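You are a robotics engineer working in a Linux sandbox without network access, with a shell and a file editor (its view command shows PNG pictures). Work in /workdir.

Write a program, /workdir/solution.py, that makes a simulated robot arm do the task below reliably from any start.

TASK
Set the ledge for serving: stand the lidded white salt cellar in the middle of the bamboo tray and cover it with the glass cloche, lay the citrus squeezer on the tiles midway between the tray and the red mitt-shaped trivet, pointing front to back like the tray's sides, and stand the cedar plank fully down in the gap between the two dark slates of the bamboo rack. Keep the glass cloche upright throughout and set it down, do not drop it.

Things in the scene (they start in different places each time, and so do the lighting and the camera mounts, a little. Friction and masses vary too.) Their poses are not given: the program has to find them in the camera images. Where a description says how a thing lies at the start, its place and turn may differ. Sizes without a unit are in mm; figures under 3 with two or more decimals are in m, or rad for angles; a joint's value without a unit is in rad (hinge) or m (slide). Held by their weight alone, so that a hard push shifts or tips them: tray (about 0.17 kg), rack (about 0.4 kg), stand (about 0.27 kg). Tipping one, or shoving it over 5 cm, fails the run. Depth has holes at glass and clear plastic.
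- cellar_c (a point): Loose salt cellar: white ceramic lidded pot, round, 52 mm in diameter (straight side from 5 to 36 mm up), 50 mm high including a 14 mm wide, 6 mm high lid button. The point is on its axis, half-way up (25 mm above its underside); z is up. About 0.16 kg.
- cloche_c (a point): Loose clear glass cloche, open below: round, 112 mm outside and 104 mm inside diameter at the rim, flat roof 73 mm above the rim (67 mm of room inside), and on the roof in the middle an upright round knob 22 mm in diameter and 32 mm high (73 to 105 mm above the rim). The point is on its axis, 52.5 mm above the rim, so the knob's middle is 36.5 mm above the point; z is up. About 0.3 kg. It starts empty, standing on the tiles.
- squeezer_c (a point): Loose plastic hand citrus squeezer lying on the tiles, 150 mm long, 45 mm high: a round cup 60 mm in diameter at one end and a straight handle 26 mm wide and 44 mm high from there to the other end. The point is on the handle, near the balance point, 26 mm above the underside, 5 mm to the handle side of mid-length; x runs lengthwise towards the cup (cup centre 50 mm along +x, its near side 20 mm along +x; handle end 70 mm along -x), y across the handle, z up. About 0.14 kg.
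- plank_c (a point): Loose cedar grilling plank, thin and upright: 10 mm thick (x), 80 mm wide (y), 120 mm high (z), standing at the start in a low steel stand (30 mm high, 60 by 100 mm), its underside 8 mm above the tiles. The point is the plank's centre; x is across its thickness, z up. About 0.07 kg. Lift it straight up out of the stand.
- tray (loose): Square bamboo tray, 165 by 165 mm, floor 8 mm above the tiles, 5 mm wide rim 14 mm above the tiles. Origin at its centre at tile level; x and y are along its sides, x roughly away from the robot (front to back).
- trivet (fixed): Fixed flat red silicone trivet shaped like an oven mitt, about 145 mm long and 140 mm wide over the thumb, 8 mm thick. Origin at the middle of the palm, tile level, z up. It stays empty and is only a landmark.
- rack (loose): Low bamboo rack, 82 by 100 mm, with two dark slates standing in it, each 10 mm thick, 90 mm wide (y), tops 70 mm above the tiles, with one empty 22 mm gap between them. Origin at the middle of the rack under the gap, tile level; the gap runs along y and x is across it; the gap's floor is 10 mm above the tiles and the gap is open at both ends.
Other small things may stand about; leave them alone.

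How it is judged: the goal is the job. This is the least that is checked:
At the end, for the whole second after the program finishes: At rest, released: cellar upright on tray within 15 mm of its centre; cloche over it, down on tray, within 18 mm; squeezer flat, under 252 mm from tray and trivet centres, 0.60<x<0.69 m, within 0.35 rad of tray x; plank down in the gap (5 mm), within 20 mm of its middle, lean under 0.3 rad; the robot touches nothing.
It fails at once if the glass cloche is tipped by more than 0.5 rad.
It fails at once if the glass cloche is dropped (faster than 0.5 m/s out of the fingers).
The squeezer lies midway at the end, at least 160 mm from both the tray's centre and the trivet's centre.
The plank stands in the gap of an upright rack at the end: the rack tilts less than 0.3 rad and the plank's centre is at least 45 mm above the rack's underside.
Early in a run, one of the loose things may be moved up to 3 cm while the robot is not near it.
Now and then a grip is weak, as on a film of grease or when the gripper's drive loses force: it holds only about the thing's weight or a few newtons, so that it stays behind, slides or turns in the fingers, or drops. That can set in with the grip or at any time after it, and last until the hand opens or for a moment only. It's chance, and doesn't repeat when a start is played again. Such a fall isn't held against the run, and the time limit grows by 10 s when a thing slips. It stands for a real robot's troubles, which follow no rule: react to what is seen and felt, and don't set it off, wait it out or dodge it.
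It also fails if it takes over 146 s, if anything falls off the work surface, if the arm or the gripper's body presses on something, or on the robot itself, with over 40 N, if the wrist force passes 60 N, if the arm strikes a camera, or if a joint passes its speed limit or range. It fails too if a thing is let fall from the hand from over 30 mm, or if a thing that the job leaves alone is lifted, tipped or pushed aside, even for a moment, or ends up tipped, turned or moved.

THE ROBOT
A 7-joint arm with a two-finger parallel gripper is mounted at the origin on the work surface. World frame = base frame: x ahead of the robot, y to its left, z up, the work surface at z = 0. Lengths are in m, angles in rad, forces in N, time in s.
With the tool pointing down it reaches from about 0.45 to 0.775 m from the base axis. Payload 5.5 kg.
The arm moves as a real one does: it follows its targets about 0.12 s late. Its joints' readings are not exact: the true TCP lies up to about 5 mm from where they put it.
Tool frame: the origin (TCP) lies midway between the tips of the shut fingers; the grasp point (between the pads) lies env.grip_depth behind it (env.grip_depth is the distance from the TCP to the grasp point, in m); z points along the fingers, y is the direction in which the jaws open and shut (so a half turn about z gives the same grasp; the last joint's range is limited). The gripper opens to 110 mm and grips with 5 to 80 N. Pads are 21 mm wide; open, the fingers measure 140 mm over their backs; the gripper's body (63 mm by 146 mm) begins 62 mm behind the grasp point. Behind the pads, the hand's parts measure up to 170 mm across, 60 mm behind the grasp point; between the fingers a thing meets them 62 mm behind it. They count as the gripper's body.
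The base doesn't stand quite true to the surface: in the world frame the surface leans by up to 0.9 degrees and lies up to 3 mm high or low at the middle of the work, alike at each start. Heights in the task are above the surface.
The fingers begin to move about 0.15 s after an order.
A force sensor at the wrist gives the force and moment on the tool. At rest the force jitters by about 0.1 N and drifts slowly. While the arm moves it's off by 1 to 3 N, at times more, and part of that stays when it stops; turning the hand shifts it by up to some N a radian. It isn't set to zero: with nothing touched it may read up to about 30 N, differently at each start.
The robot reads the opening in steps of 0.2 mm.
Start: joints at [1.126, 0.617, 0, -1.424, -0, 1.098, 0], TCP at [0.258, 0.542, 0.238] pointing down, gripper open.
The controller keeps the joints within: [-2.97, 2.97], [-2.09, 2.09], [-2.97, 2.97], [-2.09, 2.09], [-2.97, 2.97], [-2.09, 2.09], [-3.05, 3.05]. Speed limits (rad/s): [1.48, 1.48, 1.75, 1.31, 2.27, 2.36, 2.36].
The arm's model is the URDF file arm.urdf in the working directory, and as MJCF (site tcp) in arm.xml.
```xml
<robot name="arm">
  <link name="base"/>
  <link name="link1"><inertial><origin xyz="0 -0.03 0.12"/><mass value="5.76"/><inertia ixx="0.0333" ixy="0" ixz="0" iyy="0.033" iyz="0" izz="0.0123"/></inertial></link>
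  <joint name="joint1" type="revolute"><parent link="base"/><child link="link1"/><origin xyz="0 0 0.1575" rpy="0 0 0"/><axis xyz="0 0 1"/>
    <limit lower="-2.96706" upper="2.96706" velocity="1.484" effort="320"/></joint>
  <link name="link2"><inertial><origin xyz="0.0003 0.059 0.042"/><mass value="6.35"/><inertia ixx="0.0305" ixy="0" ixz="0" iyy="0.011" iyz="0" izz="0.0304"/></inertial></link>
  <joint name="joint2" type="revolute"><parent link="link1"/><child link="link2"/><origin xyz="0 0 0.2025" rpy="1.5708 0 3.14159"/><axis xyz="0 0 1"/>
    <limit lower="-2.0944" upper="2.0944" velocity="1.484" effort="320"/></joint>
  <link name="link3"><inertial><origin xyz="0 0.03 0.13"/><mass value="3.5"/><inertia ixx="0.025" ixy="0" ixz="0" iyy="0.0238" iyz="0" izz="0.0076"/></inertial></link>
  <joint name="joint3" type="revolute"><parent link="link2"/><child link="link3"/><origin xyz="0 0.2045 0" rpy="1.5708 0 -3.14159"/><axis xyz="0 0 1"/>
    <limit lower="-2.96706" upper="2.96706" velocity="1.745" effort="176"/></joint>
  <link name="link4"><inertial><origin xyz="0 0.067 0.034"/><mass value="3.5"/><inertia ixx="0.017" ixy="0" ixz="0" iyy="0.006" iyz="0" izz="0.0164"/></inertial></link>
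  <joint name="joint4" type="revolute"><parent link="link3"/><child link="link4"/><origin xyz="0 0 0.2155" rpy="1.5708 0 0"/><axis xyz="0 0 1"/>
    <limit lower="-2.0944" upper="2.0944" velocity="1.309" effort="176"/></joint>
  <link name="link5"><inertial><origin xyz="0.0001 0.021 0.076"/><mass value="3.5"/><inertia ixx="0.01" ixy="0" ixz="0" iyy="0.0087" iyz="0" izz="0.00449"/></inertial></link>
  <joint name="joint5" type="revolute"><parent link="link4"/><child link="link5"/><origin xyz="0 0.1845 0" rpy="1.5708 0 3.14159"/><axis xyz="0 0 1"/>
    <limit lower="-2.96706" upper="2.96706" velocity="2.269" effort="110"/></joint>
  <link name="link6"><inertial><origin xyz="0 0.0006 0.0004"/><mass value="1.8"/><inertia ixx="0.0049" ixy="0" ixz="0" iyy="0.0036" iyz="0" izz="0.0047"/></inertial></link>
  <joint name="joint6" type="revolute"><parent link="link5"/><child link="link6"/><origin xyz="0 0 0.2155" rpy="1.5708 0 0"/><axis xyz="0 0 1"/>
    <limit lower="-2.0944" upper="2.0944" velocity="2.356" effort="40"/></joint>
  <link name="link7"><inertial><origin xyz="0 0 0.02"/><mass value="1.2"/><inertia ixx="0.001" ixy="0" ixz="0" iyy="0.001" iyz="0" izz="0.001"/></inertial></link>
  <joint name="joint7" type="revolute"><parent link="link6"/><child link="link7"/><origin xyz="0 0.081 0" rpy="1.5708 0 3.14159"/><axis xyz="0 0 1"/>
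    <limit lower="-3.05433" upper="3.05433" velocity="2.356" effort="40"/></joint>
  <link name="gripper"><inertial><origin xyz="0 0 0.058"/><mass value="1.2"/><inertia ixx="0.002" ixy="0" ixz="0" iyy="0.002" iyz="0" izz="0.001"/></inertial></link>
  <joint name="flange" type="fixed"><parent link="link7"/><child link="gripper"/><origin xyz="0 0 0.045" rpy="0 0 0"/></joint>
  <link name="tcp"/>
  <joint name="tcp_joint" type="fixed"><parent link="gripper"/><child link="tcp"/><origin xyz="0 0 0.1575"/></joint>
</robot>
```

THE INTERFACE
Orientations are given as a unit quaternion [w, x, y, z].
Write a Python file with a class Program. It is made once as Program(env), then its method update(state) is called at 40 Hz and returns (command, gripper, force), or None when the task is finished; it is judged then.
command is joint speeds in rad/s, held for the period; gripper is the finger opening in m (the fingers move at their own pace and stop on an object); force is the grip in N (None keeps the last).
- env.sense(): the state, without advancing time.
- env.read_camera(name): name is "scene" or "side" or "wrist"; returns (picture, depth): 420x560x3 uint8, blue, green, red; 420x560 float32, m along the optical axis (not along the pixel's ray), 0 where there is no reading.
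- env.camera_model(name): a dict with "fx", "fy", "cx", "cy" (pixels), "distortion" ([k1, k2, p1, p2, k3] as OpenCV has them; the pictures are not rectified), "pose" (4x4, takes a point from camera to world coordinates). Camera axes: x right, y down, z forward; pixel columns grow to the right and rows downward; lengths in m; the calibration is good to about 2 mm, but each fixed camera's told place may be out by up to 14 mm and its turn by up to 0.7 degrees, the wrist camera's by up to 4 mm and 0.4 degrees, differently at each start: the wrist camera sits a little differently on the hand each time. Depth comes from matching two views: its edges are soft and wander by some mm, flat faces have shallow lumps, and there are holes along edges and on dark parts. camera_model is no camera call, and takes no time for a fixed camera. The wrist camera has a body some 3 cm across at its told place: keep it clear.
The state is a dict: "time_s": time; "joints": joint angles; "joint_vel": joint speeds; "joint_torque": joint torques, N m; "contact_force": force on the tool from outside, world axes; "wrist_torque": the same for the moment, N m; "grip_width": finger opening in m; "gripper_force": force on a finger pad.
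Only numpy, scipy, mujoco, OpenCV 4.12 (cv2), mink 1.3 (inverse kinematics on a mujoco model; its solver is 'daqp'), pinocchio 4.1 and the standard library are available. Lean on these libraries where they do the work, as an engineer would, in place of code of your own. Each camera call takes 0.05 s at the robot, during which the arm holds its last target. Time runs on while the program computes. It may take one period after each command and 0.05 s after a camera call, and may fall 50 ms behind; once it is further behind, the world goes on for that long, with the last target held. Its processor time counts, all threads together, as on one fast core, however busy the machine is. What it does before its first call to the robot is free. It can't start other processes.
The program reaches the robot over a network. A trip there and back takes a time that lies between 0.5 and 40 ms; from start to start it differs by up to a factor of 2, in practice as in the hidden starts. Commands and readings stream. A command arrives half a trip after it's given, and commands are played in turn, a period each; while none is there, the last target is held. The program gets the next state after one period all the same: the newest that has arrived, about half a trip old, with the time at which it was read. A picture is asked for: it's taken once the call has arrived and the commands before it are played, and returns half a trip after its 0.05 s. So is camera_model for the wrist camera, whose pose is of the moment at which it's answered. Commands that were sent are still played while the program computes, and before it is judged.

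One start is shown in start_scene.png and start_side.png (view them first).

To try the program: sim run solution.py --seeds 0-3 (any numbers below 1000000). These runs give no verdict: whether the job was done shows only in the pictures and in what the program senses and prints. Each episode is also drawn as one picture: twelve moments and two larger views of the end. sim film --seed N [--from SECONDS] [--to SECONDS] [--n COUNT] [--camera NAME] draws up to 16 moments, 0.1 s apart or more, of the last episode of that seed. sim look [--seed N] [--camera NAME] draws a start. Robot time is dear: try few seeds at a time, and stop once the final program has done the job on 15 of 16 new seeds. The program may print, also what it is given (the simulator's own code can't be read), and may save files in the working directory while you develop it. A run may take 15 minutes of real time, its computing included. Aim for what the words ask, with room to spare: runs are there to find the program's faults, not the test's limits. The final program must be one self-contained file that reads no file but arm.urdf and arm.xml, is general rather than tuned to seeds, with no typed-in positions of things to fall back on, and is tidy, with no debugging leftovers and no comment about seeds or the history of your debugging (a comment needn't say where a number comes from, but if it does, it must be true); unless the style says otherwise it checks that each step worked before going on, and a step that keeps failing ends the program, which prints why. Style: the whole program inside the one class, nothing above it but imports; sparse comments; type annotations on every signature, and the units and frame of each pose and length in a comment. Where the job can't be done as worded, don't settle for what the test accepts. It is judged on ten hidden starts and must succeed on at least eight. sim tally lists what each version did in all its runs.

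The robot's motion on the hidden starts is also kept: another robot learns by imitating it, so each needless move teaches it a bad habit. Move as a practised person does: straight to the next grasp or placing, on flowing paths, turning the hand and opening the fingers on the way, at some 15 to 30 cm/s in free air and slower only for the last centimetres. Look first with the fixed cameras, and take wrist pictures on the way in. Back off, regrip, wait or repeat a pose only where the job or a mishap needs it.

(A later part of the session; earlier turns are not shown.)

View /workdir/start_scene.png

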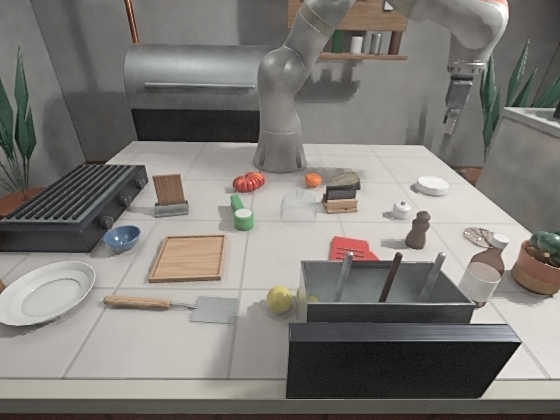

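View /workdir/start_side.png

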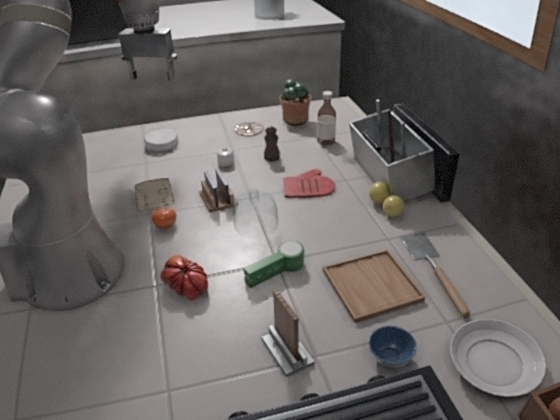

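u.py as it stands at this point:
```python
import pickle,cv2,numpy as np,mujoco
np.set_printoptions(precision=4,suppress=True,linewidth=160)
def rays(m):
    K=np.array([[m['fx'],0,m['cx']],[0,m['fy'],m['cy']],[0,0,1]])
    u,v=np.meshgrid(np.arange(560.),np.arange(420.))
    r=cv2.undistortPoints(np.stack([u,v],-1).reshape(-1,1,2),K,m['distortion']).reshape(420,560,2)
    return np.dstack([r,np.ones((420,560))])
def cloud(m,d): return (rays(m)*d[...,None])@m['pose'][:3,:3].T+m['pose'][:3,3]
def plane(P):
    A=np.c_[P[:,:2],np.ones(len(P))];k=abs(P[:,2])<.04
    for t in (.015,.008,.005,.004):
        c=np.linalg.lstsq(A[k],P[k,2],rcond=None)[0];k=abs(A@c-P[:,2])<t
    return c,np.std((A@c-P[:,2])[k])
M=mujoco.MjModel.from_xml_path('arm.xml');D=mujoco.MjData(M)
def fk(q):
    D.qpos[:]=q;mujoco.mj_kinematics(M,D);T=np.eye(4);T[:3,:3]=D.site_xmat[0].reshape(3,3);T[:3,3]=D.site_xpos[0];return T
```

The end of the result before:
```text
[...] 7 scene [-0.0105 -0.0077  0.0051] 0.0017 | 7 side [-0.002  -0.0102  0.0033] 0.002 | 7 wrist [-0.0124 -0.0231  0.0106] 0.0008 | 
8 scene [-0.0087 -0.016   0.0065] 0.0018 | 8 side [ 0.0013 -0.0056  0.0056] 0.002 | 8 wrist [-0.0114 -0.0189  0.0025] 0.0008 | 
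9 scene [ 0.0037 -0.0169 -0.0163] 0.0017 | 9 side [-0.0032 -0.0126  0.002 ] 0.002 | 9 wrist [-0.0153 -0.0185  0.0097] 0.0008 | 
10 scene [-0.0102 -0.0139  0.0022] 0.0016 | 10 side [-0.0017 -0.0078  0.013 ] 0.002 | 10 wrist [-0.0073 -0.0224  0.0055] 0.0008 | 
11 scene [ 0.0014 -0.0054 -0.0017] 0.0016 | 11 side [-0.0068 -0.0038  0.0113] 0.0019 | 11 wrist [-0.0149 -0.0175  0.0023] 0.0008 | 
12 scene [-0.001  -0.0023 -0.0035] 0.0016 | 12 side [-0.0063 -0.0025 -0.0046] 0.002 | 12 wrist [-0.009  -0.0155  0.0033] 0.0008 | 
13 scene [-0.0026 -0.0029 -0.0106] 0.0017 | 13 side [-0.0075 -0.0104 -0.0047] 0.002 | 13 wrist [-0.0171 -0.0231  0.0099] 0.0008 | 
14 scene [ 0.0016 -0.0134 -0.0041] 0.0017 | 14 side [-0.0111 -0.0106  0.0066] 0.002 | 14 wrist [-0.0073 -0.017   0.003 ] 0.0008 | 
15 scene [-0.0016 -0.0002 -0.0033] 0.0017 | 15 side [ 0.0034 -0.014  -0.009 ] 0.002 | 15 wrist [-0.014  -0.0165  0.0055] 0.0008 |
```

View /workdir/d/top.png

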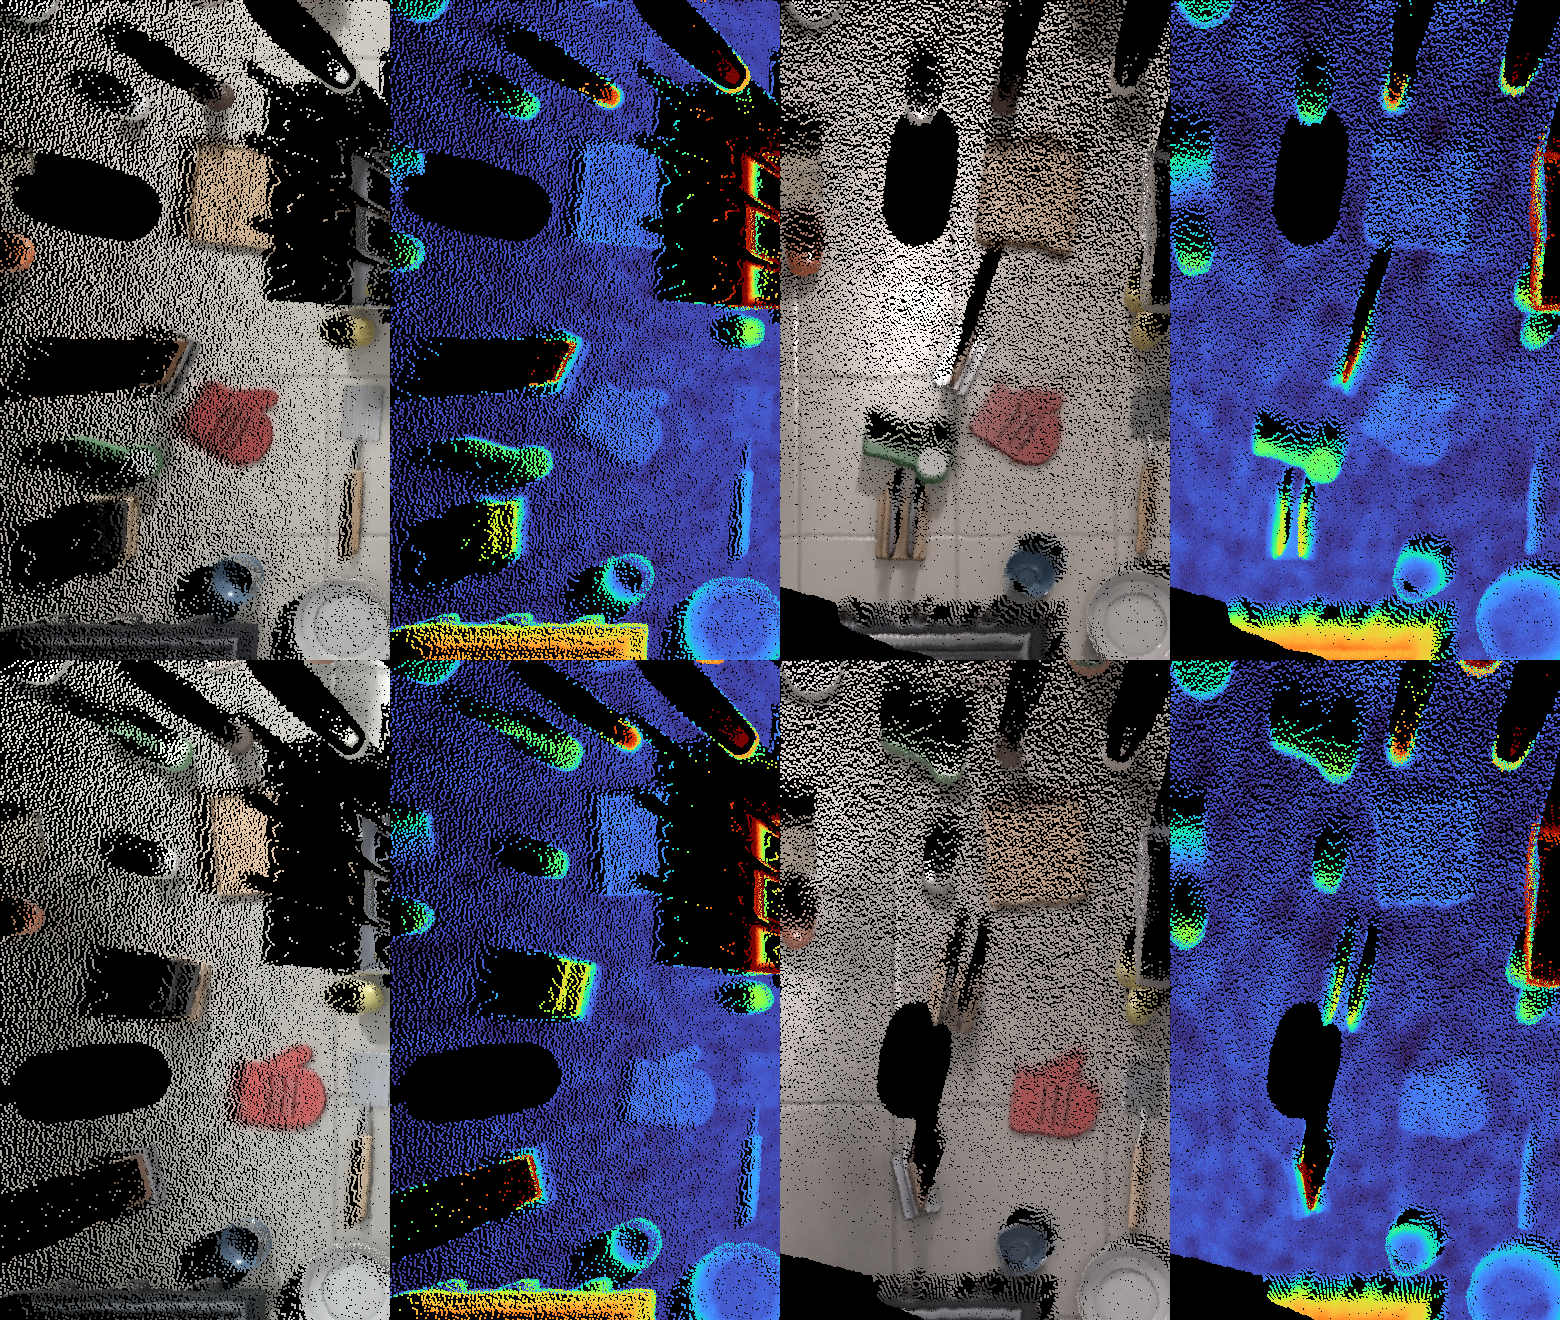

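```bash
cd /workdir; cat > p1.py <<'E'
from u import *
import sys
for i in (0,1,5,6):
  o=pickle.load(open(f'd/s{i}.pkl','rb'))
  for n in ('scene','side'):
    im,d=o[n][0];P=cloud(o[n+'_m'],d);r=np.hypot(P[...,0],P[...,1])
    k=(d>0)&(P[...,0]>.2)&(r>.3)&(r<.88)
    c,s=plane(P[k]);h=P[...,2]-P[...,:2]@c[:2]-c[2]
    g=np.median(im[k&(abs(h)<.003)],0);imw=np.clip(im*(150/g),0,255).astype('uint8')
    hsv=cv2.cvtColor(imw,cv2.COLOR_BGR2HSV)
    m=k&(h>.022)&(h<.2);p=P[m];H=h[m];C=hsv[m].astype(int)
    ij=((p[:,:2]+[0,1])/.004).astype(int);G=np.zeros((250,500),'uint8');G[ij[:,0],ij[:,1]]=1
    N,L=cv2.connectedComponents(cv2.dilate(G,np.ones((3,3))));l=L[ij[:,0],ij[:,1]]
    print(i,n,g)
    for j in range(1,N):
        q=l==j
        if q.sum()<40:continue
        top=np.percentile(H[q],97);u=q&(H>.6*top)
        xy=p[u,:2];w,v=np.linalg.eigh(np.cov(xy.T));e=np.diff(np.percentile(xy@v,[2,98],axis=0),axis=0)[0]
        if xy[:,0].mean()>.65: continue
        print('  ',xy.mean(0).round(3),q.sum(),'top %.3f'%top,e.round(3),np.median(C[u],0),np.percentile(C[q,1],[25,75]))
E
python p1.py; python - <<'E'
from u import *
T=[]
for i in range(16):
  o=pickle.load(open(f'/workdir/d/s{i}.pkl','rb'))
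  if i>8:T.append(cv2.resize(o['scene'][0][0][140:300,80:500],None,fx=2,fy=2,interpolation=cv2.INTER_CUBIC))
o=pickle.load(open(f'/workdir/d/s3.pkl','rb'));im,d=o['side'][0]
a=cv2.resize(np.hstack([im[310:390,210:315],np.dstack([(d>0)*255]*3).astype('uint8')[310:390,210:315]]),None,fx=4,fy=4,interpolation=0)
T.append(a)
cv2.imwrite('/workdir/d/a.png',np.vstack([np.hstack(T[i:i+2]) for i in range(0,8,2)]))
E
```

View /workdir/d/a.png

```text
0 scene [171. 175. 173.]
   [ 0.469 -0.583] 7944 top 0.085 [0.211 0.372] [110.  22.  53.] [16. 25.]
   [0.229 0.276] 83 top 0.032 [0.039 0.062] [ 18.  26. 155.] [24. 28.]
   [0.263 0.56 ] 369 top 0.035 [0.096 0.101] [115.   7. 212.] [6. 8.]
   [ 0.288 -0.132] 188 top 0.049 [0.042 0.069] [  1. 120. 108.] [110.75 126.  ]
   [ 0.386 -0.359] 941 top 0.122 [0.039 0.078] [11. 89. 79.] [67. 90.]
   [ 0.416 -0.13 ] 662 top 0.068 [0.057 0.084] [ 9. 13. 62.] [12.   55.75]
   [0.488 0.232] 469 top 0.048 [0.05  0.148] [ 67.  47. 145.] [18. 58.]
   [0.457 0.032] 177 top 0.045 [0.042 0.056] [ 60.   3. 161.] [2. 4.]
   [0.577 0.395] 519 top 0.101 [0.036 0.051] [ 9. 37. 65.] [34.5 46. ]
0 side [133. 137. 143.]
   [0.221 0.278] 140 top 0.031 [0.05  0.053] [ 18.  25. 163.] [23. 26.]
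   [0.246 0.545] 421 top 0.038 [0.089 0.103] [113.  10. 231.] [ 8. 11.]
   [ 0.274 -0.15 ] 451 top 0.048 [0.028 0.068] [  1. 150. 109.] [136. 168.]
   [ 0.502 -0.539] 7295 top 0.086 [0.084 0.309] [113.  21.  63.] [18. 25.]
   [ 0.385 -0.369] 1183 top 0.125 [0.018 0.083] [ 11. 113.  62.] [ 17. 117.]
   [ 0.407 -0.135] 1257 top 0.069 [0.055 0.098] [106.   17.5  62. ] [14. 72.]
   [0.47  0.225] 634 top 0.048 [0.055 0.131] [ 68.   55.5 132.5] [32.25 86.  ]
   [0.442 0.022] 259 top 0.042 [0.041 0.05 ] [ 45.   4. 136.] [2. 6.]
   [0.565 0.396] 307 top 0.094 [0.035 0.071] [  9. 107.  45.] [ 85.  127.5]
1 scene [176. 184. 188.]
   [ 0.475 -0.575] 7162 top 0.086 [0.207 0.371] [110.  32.  45.] [24. 38.]
   [0.229 0.286] 66 top 0.033 [0.03  0.051] [ 18.  25. 139.] [22. 27.]
   [0.259 0.566] 359 top 0.034 [0.095 0.104] [109.  13. 187.] [11. 15.]
   [ 0.416 -0.21 ] 399 top 0.046 [0.051 0.148] [ 69.  71. 114.] [31. 84.]
   [ 0.396 -0.327] 630 top 0.067 [0.053 0.09 ] [108.  19.  43.] [15. 68.]
   [0.429 0.372] 160 top 0.044 [0.041 0.054] [109.  11. 159.] [ 4.75 12.  ]
   [ 0.49  -0.052] 876 top 0.123 [0.023 0.075] [ 11. 107.  78.] [ 94. 111.]
   [0.569 0.387] 446 top 0.099 [0.034 0.06 ] [ 9. 60. 59.] [51.25 70.  ]
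1 side [145. 152. 162.]
   [0.229 0.278] 278 top 0.036 [0.059 0.066] [ 20.  21. 142.] [19. 23.]
   [0.259 0.555] 427 top 0.035 [0.086 0.112] [108.  15. 199.] [12. 16.]
   [ 0.52  -0.531] 7339 top 0.085 [0.09  0.303] [111.  28.  54.] [23. 36.]
   [ 0.411 -0.275] 2694 top 0.066 [0.127 0.18 ] [ 72.  32. 107.] [21. 69.]
   [0.434 0.365] 196 top 0.044 [0.046 0.053] [109.    9.  147.5] [ 4. 14.]
   [ 0.499 -0.061] 541 top 0.120 [0.011 0.084] [ 11.  42. 106.] [16. 48.]
   [0.57  0.384] 285 top 0.093 [0.029 0.052] [ 8.  68.  49.5] [61. 77.]
5 scene [153. 161. 159.]
   [ 0.485 -0.58 ] 7819 top 0.085 [0.213 0.374] [126.  26.  42.] [20. 32.]
   [0.233 0.273] 100 top 0.033 [0.038 0.061] [ 14.   26.  176.5] [24. 29.]
   [0.263 0.554] 378 top 0.039 [0.096 0.109] [130.   9. 216.] [ 6. 10.]
   [ 0.293 -0.13 ] 252 top 0.052 [0.038 0.075] [  1. 129. 132.] [116. 141.]
   [0.392 0.355] 867 top 0.122 [0.033 0.076] [12. 56. 94.] [39. 57.]
   [ 0.497 -0.202] 446 top 0.047 [0.049 0.149] [ 68.  52. 132.] [16.25 72.  ]
   [0.476 0.216] 187 top 0.045 [0.041 0.051] [150.   6. 145.] [5. 7.]
   [ 0.513 -0.035] 810 top 0.068 [0.058 0.087] [30.  8. 58.] [ 6.   49.75]
   [0.635 0.444] 587 top 0.101 [0.035 0.059] [ 9. 35. 67.] [31.5 40.5]
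5 side [136. 142. 144.]
   [0.226 0.287] 236 top 0.038 [0.066 0.056] [ 13.  29. 179.] [27. 31.]
   [0.261 0.559] 403 top 0.036 [0.094 0.107] [132.   9. 217.] [ 8. 10.]
   [ 0.284 -0.136] 509 top 0.051 [0.031 0.071] [  1. 149. 115.] [137. 162.]
   [ 0.515 -0.523] 5779 top 0.086 [0.072 0.292] [132.  26.  46.] [20. 34.]
   [0.393 0.373] 346 top 0.118 [0.022 0.138] [11. 98. 91.] [ 32. 100.]
   [ 0.471 -0.203] 1244 top 0.047 [0.055 0.138] [ 68.  80. 127.] [19. 92.]
   [0.467 0.217] 225 top 0.043 [0.043 0.057] [156.   8. 144.] [ 7. 10.]
   [ 0.503 -0.032] 537 top 0.063 [0.051 0.099] [10.  44.  61.5] [37. 62.]
   [0.631 0.453] 267 top 0.099 [0.029 0.039] [ 8.  61.5 64. ] [49. 72.]
6 scene [174. 179. 181.]
   [0.239 0.278] 86 top 0.035 [0.036 0.061] [ 21.  23. 157.] [21.25 26.  ]
   [0.272 0.558] 343 top 0.035 [0.092 0.106] [103.   9. 215.] [ 8. 11.]
   [ 0.483 -0.58 ] 6965 top 0.085 [0.208 0.372] [105.  29.  49.] [20. 34.]
   [0.474 0.404] 396 top 0.047 [0.049 0.151] [ 68.  50. 170.] [24.75 63.  ]
   [ 0.437 -0.31 ] 923 top 0.122 [0.044 0.073] [12.  70.5 88. ] [58. 72.]
   [0.482 0.21 ] 174 top 0.043 [0.042 0.051] [100.   6. 168.] [4. 8.]
   [0.509 0.004] 763 top 0.068 [0.054 0.086] [15.  5. 62.] [ 4. 51.]
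   [0.602 0.417] 531 top 0.102 [0.037 0.042] [13. 27. 91.] [25. 40.]
6 side [130. 134. 142.]
   [0.225 0.257] 219 top 0.034 [0.056 0.05 ] [ 21.  17. 171.] [15. 18.]
   [0.254 0.533] 418 top 0.037 [0.093 0.101] [105.  13. 242.] [11. 14.]
   [ 0.529 -0.545] 4793 top 0.085 [0.068 0.232] [110.  26.  61.] [24. 31.]
   [0.443 0.387] 531 top 0.048 [0.059 0.136] [ 70.  43. 162.] [29. 53.]
   [ 0.426 -0.329] 1251 top 0.126 [0.017 0.074] [10. 44. 86.] [25. 44.]
   [0.46  0.185] 226 top 0.045 [0.043 0.062] [107.   8. 154.] [ 4.   10.75]
   [ 0.489 -0.024] 452 top 0.064 [0.062 0.11 ] [ 13.  30. 108.] [22.75 43.  ]
   [0.585 0.403] 347 top 0.097 [0.034 0.104] [ 8. 44. 79.] [31.  46.5]
```

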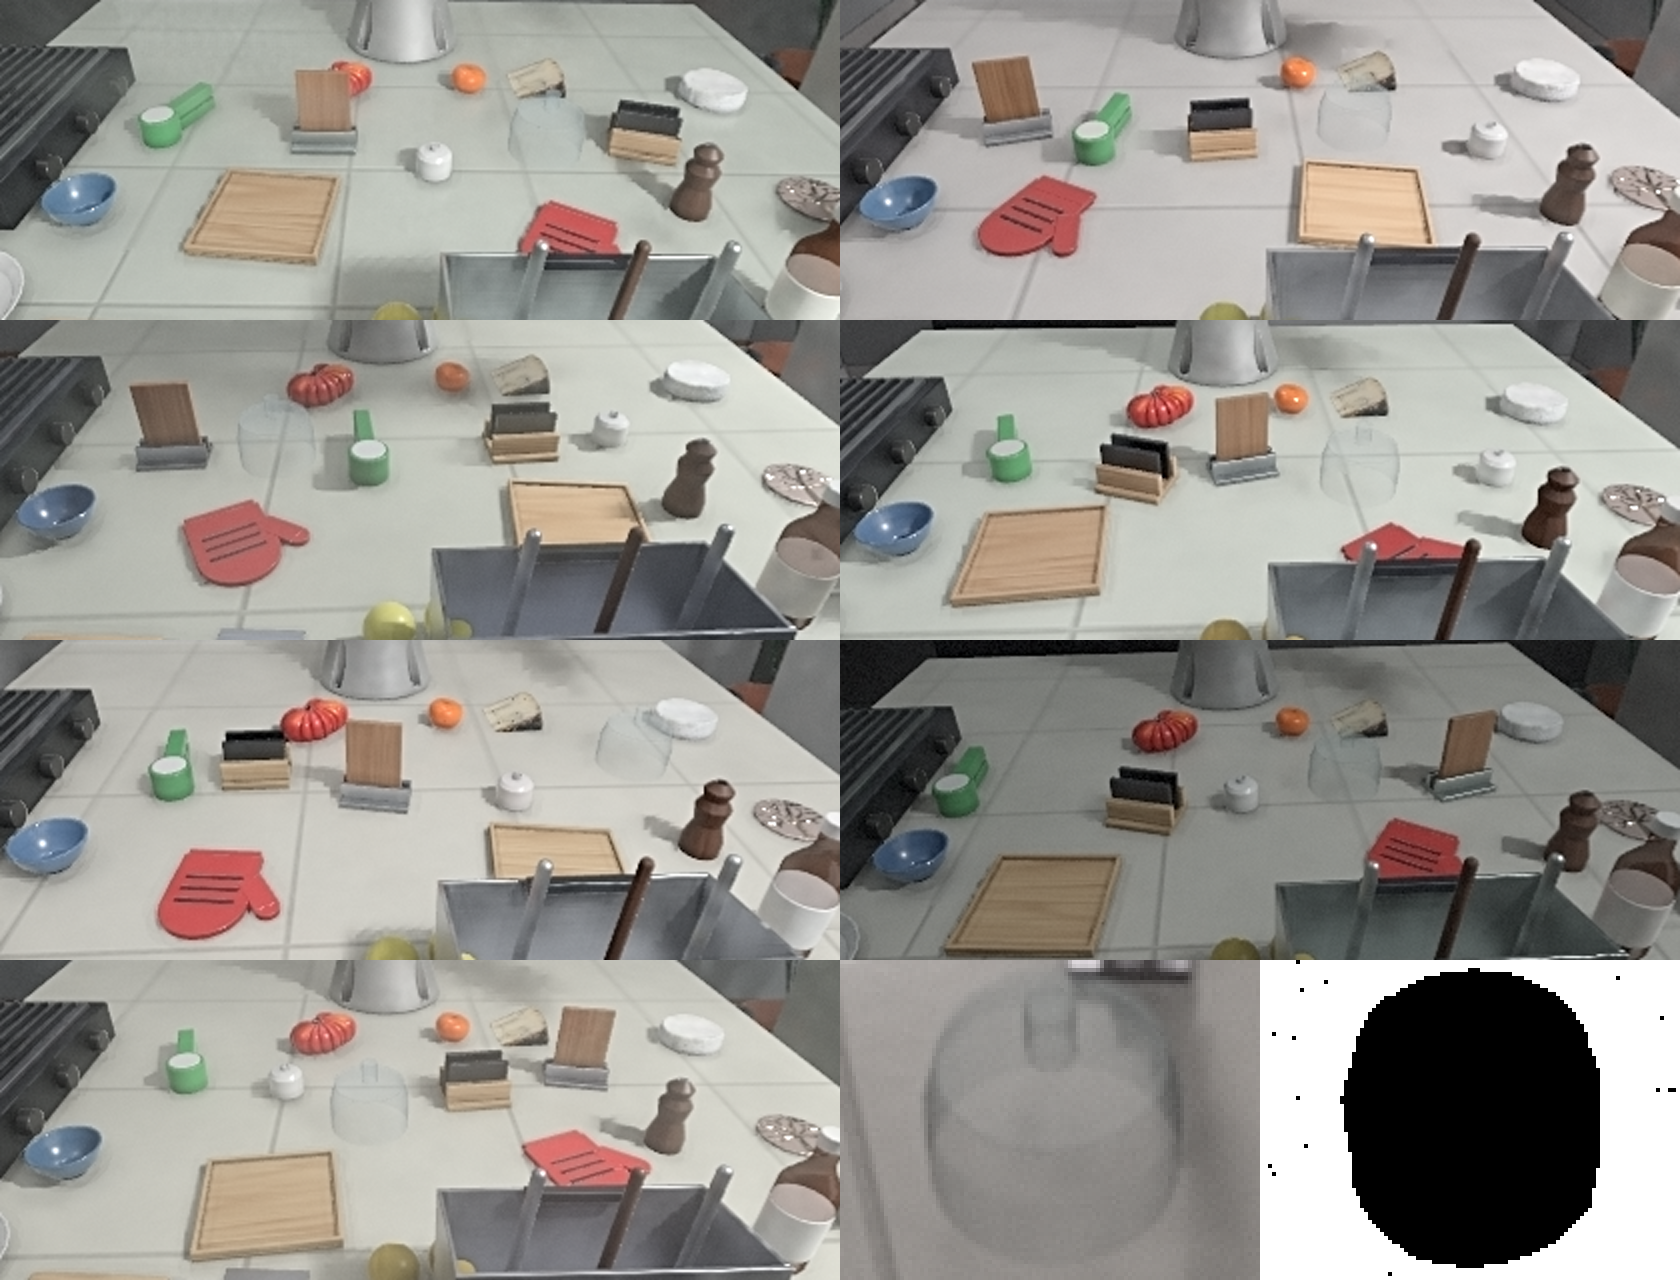

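```bash
cd /workdir; cat > tour.py <<'E'
import numpy as np, pickle, time, mujoco, mink
class Program:
    def __init__(s, env):
        s.env=env; s.m=mujoco.MjModel.from_xml_path('arm.xml'); s.c=mink.Configuration(s.m)
        s.t=mink.FrameTask('tcp','site',1.,.3); s.g=s.run(); s.w=.11; s.log=[]; s.pics=[]
        s.p=mink.PostureTask(s.m,np.array([0,0,.05,0,0,0,0])); s.p.set_target(np.zeros(7))
    def update(s, st):
        s.st=st; r=next(s.g,None); s.log.append((st,s.c.q.copy()))
        if r is None: pickle.dump((s.log,s.pics),open('d/tour.pkl','wb')); return None
        return r,s.w,20
    def pic(s,n):
        t0=s.st['time_s']; a=s.env.read_camera('wrist'); s1=s.env.sense()
        s.pics.append((n,a,s.st,s1))
    def go(s,g,T,pics=()):
        a=s.x.copy(); g=np.array(g); N=int(T*40)
        for i in range(1,N+1):
            u=i/N; s.x=a+(g-a)*u*u*(3-2*u); c,n=np.cos(s.x[3]),np.sin(s.x[3])
            R=np.array([[-c,-n,0],[-n,c,0],[0,0,-1]])
            s.t.set_target(mink.SE3.from_rotation_and_translation(mink.SO3.from_matrix(R),s.x[:3]))
            v=mink.solve_ik(s.c,[s.t,s.p],.025,'daqp',1e-6); s.c.integrate_inplace(v,.025)
            yield v
            if i in pics: s.pic('mv')
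    def run(s):
        s.c.update(s.st['joints']); s.x=np.r_[s.c.get_transform_frame_to_world('tcp','site').translation(),1.126]
        for n,g,w,T in (('cloche',[.44,.36,.18,0],.06,1.6),('sq',[.475,.228,.15,0],.06,1),('tray',[.66,.21,.14,0],.052,1.2),('cellar',[.45,.027,.13,0],.08,1.6)):
            s.w=w; yield from s.go(g,T); yield from s.go(g,.5); s.pic(n)
        yield from s.go([.45,.1,.15,0],.8,(12,24))
        yield from s.go([.45,-.08,.15,0],1.1,(12,22,32))
        for n,g,w,T in (('rack',[.412,-.132,.21,-1.57],.01,1.6),('plank',[.386,-.364,.2,-1.57],.05,1.5)):
            s.w=w; yield from s.go(g,T); yield from s.go(g,.5); s.pic(n)
E
sim run tour.py --seeds 0-0; python - <<'E'
from u import *
log,pics=pickle.load(open('d/tour.pkl','rb'));o=pickle.load(open('d/s0.pkl','rb'));m=dict(o['wrist_m']);X=np.linalg.inv(fk(o['st']['joints']))@m['pose']
T=[]
for n,(im,d),s0,s1 in pics:
    m['pose']=fk(s1['joints'])@X;P=cloud(m,d);c,s=plane(P[d>.2]);h=P[...,2]-P[...,:2]@c[:2]-c[2]
    print(n,s0['time_s'],s1['time_s'],c,round(s,4),'z here',c@np.r_[m['pose'][:2,3],1])
    if n!='mv' or len(T)==4:T.append(np.hstack([im,cv2.applyColorMap(np.clip(h*1800+20,0,255).astype('uint8'),cv2.COLORMAP_TURBO)*(d>0)[...,None].astype('uint8')]))
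    if n in('mv','cellar'):
        for s_ in (s0,s1):
            m['pose']=fk(s_['joints'])@X;P=cloud(m,d);k=(d>.17)&(h>.038)&(h<.06)&(np.hypot(P[...,0]-.45,P[...,1]-.027)<.06);print('    ',P[k].mean(0))
T.append(T[0]*0)
cv2.imwrite('d/a.png',np.vstack([np.hstack(T[i:i+2]) for i in range(0,8,2)]))
for s,q in log[:130:5]: print(round(s['time_s'],3),fk(s['joints'])[:3,3],fk(q)[:3,3],s['contact_force'],s['grip_width'])
E
```

View /workdir/d/a.png

```text
seed 0: ran (15.4 s)
  peaks (forces smoothed over 0.04 s; joint_speed as a share of its limit): {'wrist_N': 3.19, 'joint_speed': 0.61}
seed 0 drawn, picture: /workdir/pics/film_17_0.png
1 run
cloche 2.1 2.1583 [-0.0147 -0.0085  0.0041] 0.0008 z here -0.006706785519090062
sq 3.6583 3.725 [-0.0169 -0.007   0.0053] 0.0008 z here -0.005654124814222826
tray 5.425 5.4917 [ 0.     -0.0132 -0.0005] 0.0019 z here -0.0035697699698634855
cellar 7.5917 7.65 [-0.0178 -0.003   0.0061] 0.0007 z here -0.00330232020757061
     [0.446  0.0331 0.0403]
     [0.446  0.0331 0.0403]
mv 7.95 8.0167 [-0.0178 -0.0032  0.0076] 0.0007 z here -0.001899013194278481
     [0.446  0.0322 0.0399]
     [0.446  0.0385 0.0416]
mv 8.3167 8.3833 [-0.0178 -0.0041  0.0077] 0.0008 z here -0.0020513041034893207
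     [0.4455 0.0328 0.0397]
     [0.4455 0.0404 0.0417]
mv 8.8833 8.95 [-0.0178 -0.0044  0.0058] 0.0008 z here -0.003937339303152107
     [0.4456 0.0348 0.0399]
     [0.4457 0.0256 0.0399]
mv 9.2 9.2583 [-0.0178 -0.0032  0.006 ] 0.0008 z here -0.0034159536778534966
     [0.4456 0.0348 0.0402]
     [0.4456 0.0219 0.0402]
mv 9.5083 9.575 [-0.0176 -0.0022  0.0065] 0.0008 z here -0.0027290735879720767
     [0.4453 0.0344 0.0406]
     [0.4453 0.0209 0.0406]
rack 11.975 12.0417 [-0.0074 -0.0043  0.0025] 0.0009 z here 0.00018175858418035748
plank 14.0417 14.1 [-0.0047  0.0002  0.0041] 0.0008 z here 0.0020979677466907436
0.0 [0.2582 0.5416 0.2375] [0.2583 0.5415 0.2375] [  6.9793  13.5082 -22.6322] 0.110495
0.125 [0.2586 0.5412 0.2374] [0.2627 0.5372 0.2361] [  6.2762  14.0582 -22.2789] 0.110495
0.25 [0.2625 0.5372 0.2361] [0.2725 0.5274 0.233 ] [  6.3438  14.6147 -22.5766] 0.087535
0.375 [0.2716 0.5283 0.2332] [0.2866 0.5133 0.2285] [  5.1636  15.6111 -20.5224] 0.06232
0.5 [0.2852 0.5149 0.229 ] [0.3041 0.4958 0.223 ] [  6.3482  14.2463 -21.8628] 0.060065
0.625 [0.3022 0.498  0.2236] [0.3238 0.4761 0.2167] [  5.4281  14.5704 -23.3623] 0.060065
0.75 [0.3216 0.4787 0.2175] [0.3449 0.4551 0.2101] [  4.6709  12.4168 -21.4804] 0.060065
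0.875 [0.3423 0.458  0.211 ] [0.3661 0.4339 0.2034] [  6.975   13.1782 -23.5943] 0.060065
1.0 [0.3634 0.437  0.2043] [0.3865 0.4135 0.1969] [  7.8329  13.5547 -23.8032] 0.060065
1.125 [0.3838 0.4166 0.1979] [0.405  0.395  0.1911] [  7.5369  13.8751 -22.8246] 0.060065
1.25 [0.4024 0.3979 0.192 ] [0.4206 0.3795 0.1862] [  7.4523  12.8631 -22.7397] 0.060065
1.375 [0.4182 0.382  0.1869] [0.4322 0.3678 0.1825] [  8.0854  14.0224 -24.0939] 0.060065
1.5 [0.4303 0.3698 0.1831] [0.4388 0.3612 0.1804] [  8.6385  13.2667 -23.0618] 0.060065
1.625 [0.4374 0.3626 0.1808] [0.44 0.36 0.18] [  8.6948  12.6168 -22.1055] 0.060065
1.75 [0.4396 0.3604 0.1801] [0.44 0.36 0.18] [  8.258   13.0728 -23.2816] 0.060065
1.875 [0.4399 0.36   0.18  ] [0.44 0.36 0.18] [  7.579  13.034 -22.828] 0.060065
2.0 [0.44 0.36 0.18] [0.44 0.36 0.18] [  7.7814  12.8234 -22.6728] 0.060065
2.183 [0.44 0.36 0.18] [0.4403 0.359  0.1798] [  7.6463  13.2916 -22.8215] 0.060065
2.308 [0.4404 0.3585 0.1797] [0.4428 0.3493 0.1776] [  7.1757  14.8608 -22.0826] 0.060065
2.433 [0.4427 0.3498 0.1777] [0.4475 0.3315 0.1735] [  7.5335  14.3788 -23.135 ] 0.060065
2.558 [0.4472 0.3333 0.1739] [0.4536 0.3087 0.1684] [  7.3303  13.8015 -21.8147] 0.060065
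2.683 [0.453  0.3115 0.1689] [0.4601 0.2841 0.1628] [  7.3235  13.4051 -23.4322] 0.060065
2.808 [0.4595 0.2874 0.1635] [0.4663 0.2608 0.1574] [  8.0659  12.802  -23.1118] 0.060065
2.933 [0.4656 0.2642 0.1582] [0.4713 0.2417 0.1531] [  8.1111  13.0596 -22.73  ] 0.060065
3.058 [0.4707 0.2448 0.1538] [0.4744 0.2301 0.1505] [  8.3658  11.953  -22.0174] 0.060065
3.183 [0.4739 0.2326 0.1511] [0.475 0.228 0.15 ] [  8.0783  11.0958 -23.3694] 0.060065
```

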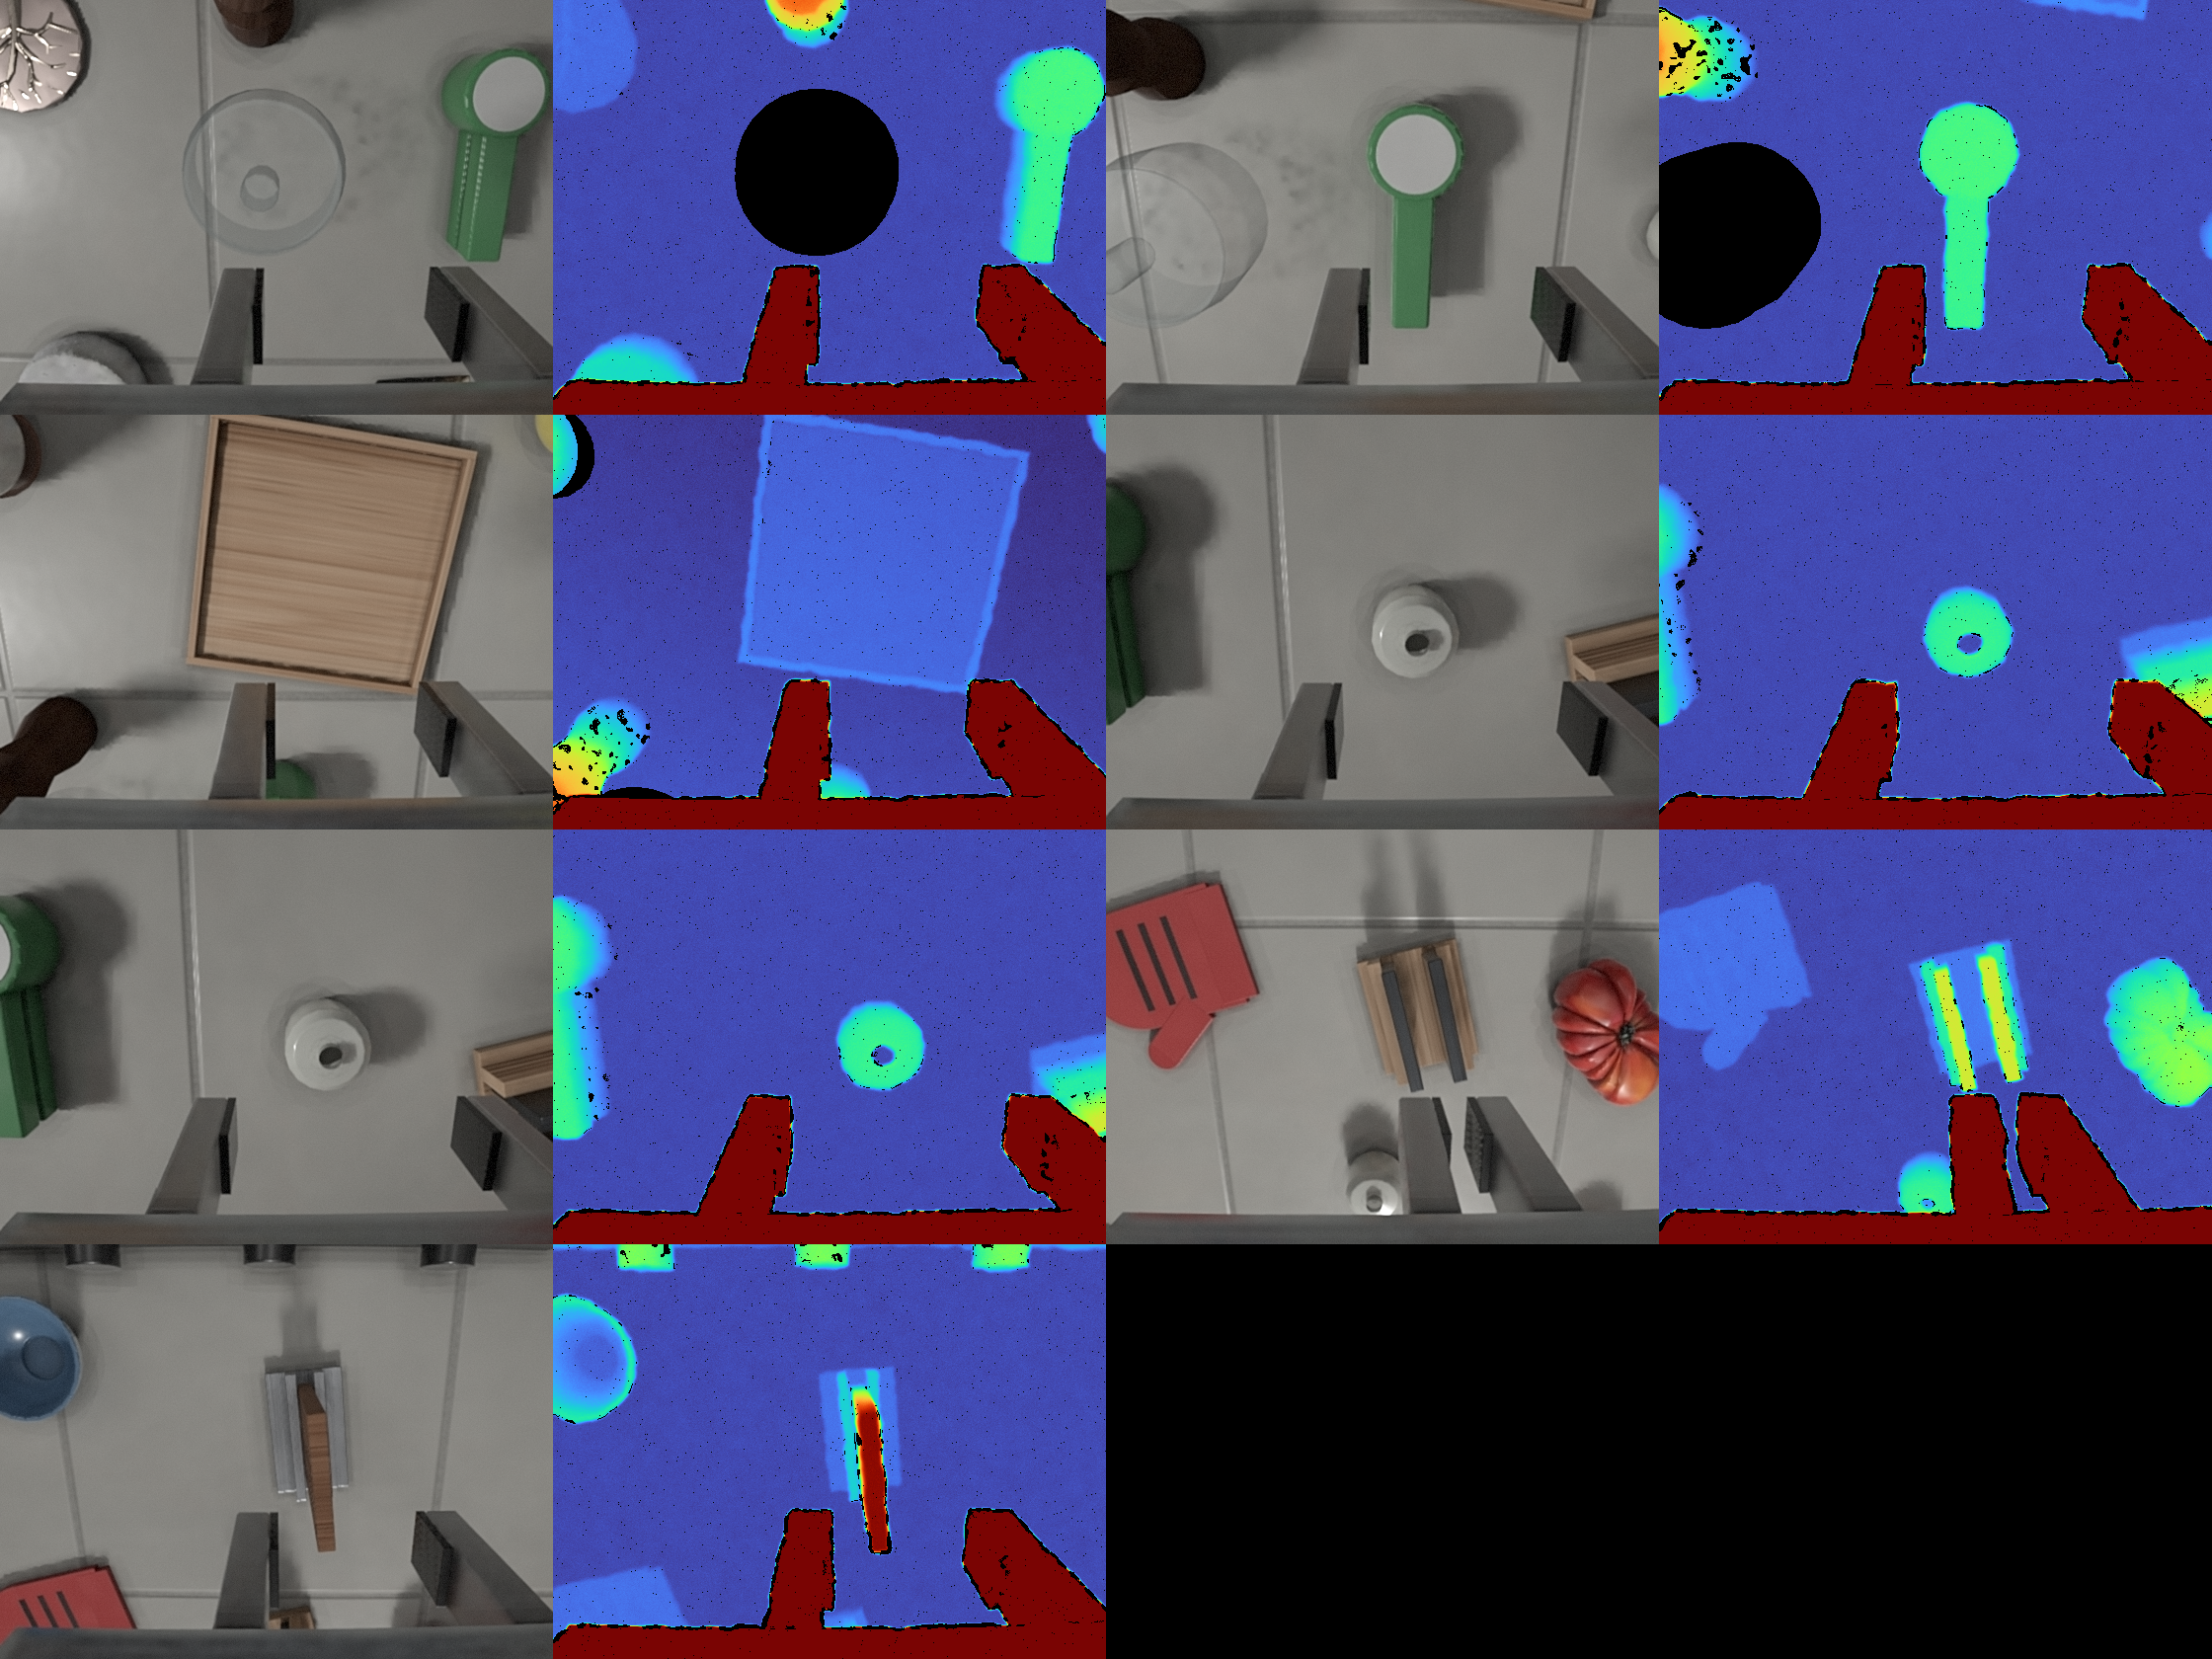

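```bash
cd /workdir; python - <<'E'
from u import *
from scipy.optimize import least_squares
for i in range(16):
    o=pickle.load(open(f'd/s{i}.pkl','rb'));m=dict(o['wrist_m']);X=np.linalg.inv(fk(o['st']['joints']))@m['pose'];m['pose']=X
    out=[]
    for im,d in o['wrist']:
        P=cloud(m,d);k=(d>0)&(d<.17)&(cv2.morphologyEx(d,cv2.MORPH_GRADIENT,np.ones((3,3)))<.006);p=P[k];w=o['st']['grip_width']
        L=p[(p[:,1]>0.03)&(p[:,2]>-.05)];R=p[(p[:,1]<-.03)&(p[:,2]>-.05)]
        z=np.percentile(L[L[:,2]>-.03,2],99)
        l=L[(L[:,2]>z-.02)&(L[:,2]<z-.005)];r=R[(R[:,2]>z-.02)&(R[:,2]<z-.005)]
        x=np.percentile(l[:,0],30)
        f=l[l[:,0]<x+.002];rr=r[(r[:,0]>x+.005)&(r[:,0]<x+.016)];ll=l[(l[:,0]>x+.005)&(l[:,0]<x+.016)]
        out+=[x,z,np.median(f[:,1])-w/2,np.median(rr[:,1])+w/2,np.median(ll[:,1])-w/2]
    g=cv2.cvtColor(im,cv2.COLOR_BGR2GRAY).astype(float);pr=g[290:320,170:230].mean(0);e=np.argmax(np.diff(pr))+170.5
    print(i,(np.array(out)*1000).round(1),round(23.5-(e-m['cx'])/m['fx']*145,1),round(m['fx']),round(m['cx']))
log,pics=pickle.load(open('d/tour.pkl','rb'));o=pickle.load(open('d/s0.pkl','rb'));m=dict(o['wrist_m']);X=np.linalg.inv(fk(o['st']['joints']))@m['pose']
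A=[]
for n,(im,d),s0,s1 in pics[:2]:
    m['pose']=fk(s1['joints'])@X;P=cloud(m,d);c,s=plane(P[d>.2]);H=cv2.morphologyEx((d==0).astype('uint8'),cv2.MORPH_OPEN,np.ones((5,5)))
    C=max(cv2.findContours(H,0,1)[0],key=len)[:,0];C=C[C[:,0]>2];r=rays(m)[C[:,1],C[:,0]]@m['pose'][:3,:3].T;O=m['pose'][:3,3];N=np.r_[-c[:2],1]
    A.append((O,r,O@N-c[2],r@N))
def res(p):
    zs=np.array([0,p[2],p[3],.073]);rs=np.array([p[6],p[6],p[4],p[5]]);out=[]
    for O,r,h,dn in A:
        t=(zs[None]-h)/dn[:,None];xy=O[:2]+t[...,None]*r[:,None,:2];out.append((np.linalg.norm(xy-p[:2],axis=2)-rs).min(1))
    return np.concatenate(out)
s=least_squares(res,[.44,.37,.045,.063,.05,.035,.056]);print(s.x,s.fun.std())
E
```

```text
0 [-9.4 -5.4  4.3 -0.9 -1.8 -9.4 -5.2  4.4 -1.  -1.5] 52.5 421 282
1 [-8.9 -3.3  5.  -0.  -0.9 -8.8 -3.1  4.8 -0.1 -0.9] 52.5 421 282
2 [-10.1  -5.5   8.1   3.2   2.5 -10.2  -5.2   8.4   3.3   2.4] 55.9 421 282
3 [-11.9  -6.2   5.4   0.4  -0.4 -11.8  -6.1   5.4   0.6  -0.4] 53.5 421 282
4 [-12.3  -2.    5.7   0.5  -0.2 -12.2  -1.9   5.9   0.3  -0.3] 52.8 421 282
5 [-11.6  -7.4   4.6  -0.4  -1.5 -11.6  -7.6   4.5  -0.6  -1.5] 52.8 421 282
6 [-10.7  -5.2   7.7   1.8   1.2 -10.7  -5.3   7.5   1.7   1.1] 54.5 421 282
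7 [-11.4  -6.    6.6   1.8   0.9 -11.5  -5.7   6.5   1.6   0.8] 54.5 421 282
8 [-14.4  -2.5   5.   -0.9  -0.8 -14.3  -2.6   5.3  -0.7  -0.8] 52.1 421 282
9 [-13.3  -7.    5.8   0.9   0.  -13.4  -7.1   5.9   1.   -0.1] 54.2 421 282
10 [-8.6 -2.7  5.  -0.4 -1.4 -8.7 -2.7  4.8 -0.5 -1.2] 51.8 421 282
11 [-9.  -2.1  8.5  2.6  2.3 -8.9 -2.3  8.8  2.6  2.3] 55.2 421 282
12 [-11.6  -5.3   4.3  -1.1  -1.8 -11.5  -5.6   4.4  -1.1  -1.9] 51.8 421 282
13 [-12.   -6.2   9.4   3.7   3.5 -11.9  -6.1   9.2   3.8   3.4] 57.3 421 282
14 [-11.3  -5.    3.6  -2.   -2.1 -11.2  -5.2   3.5  -1.9  -1.9] 51.8 421 282
15 [ -9.9  -4.8   5.1  -0.5  -1.1 -10.   -5.    4.7  -0.5  -1.1] 52.5 421 282
[0.453  0.3939 0.017  0.0428 0.056  0.0482 0.0553] 0.0003990903287687338
```

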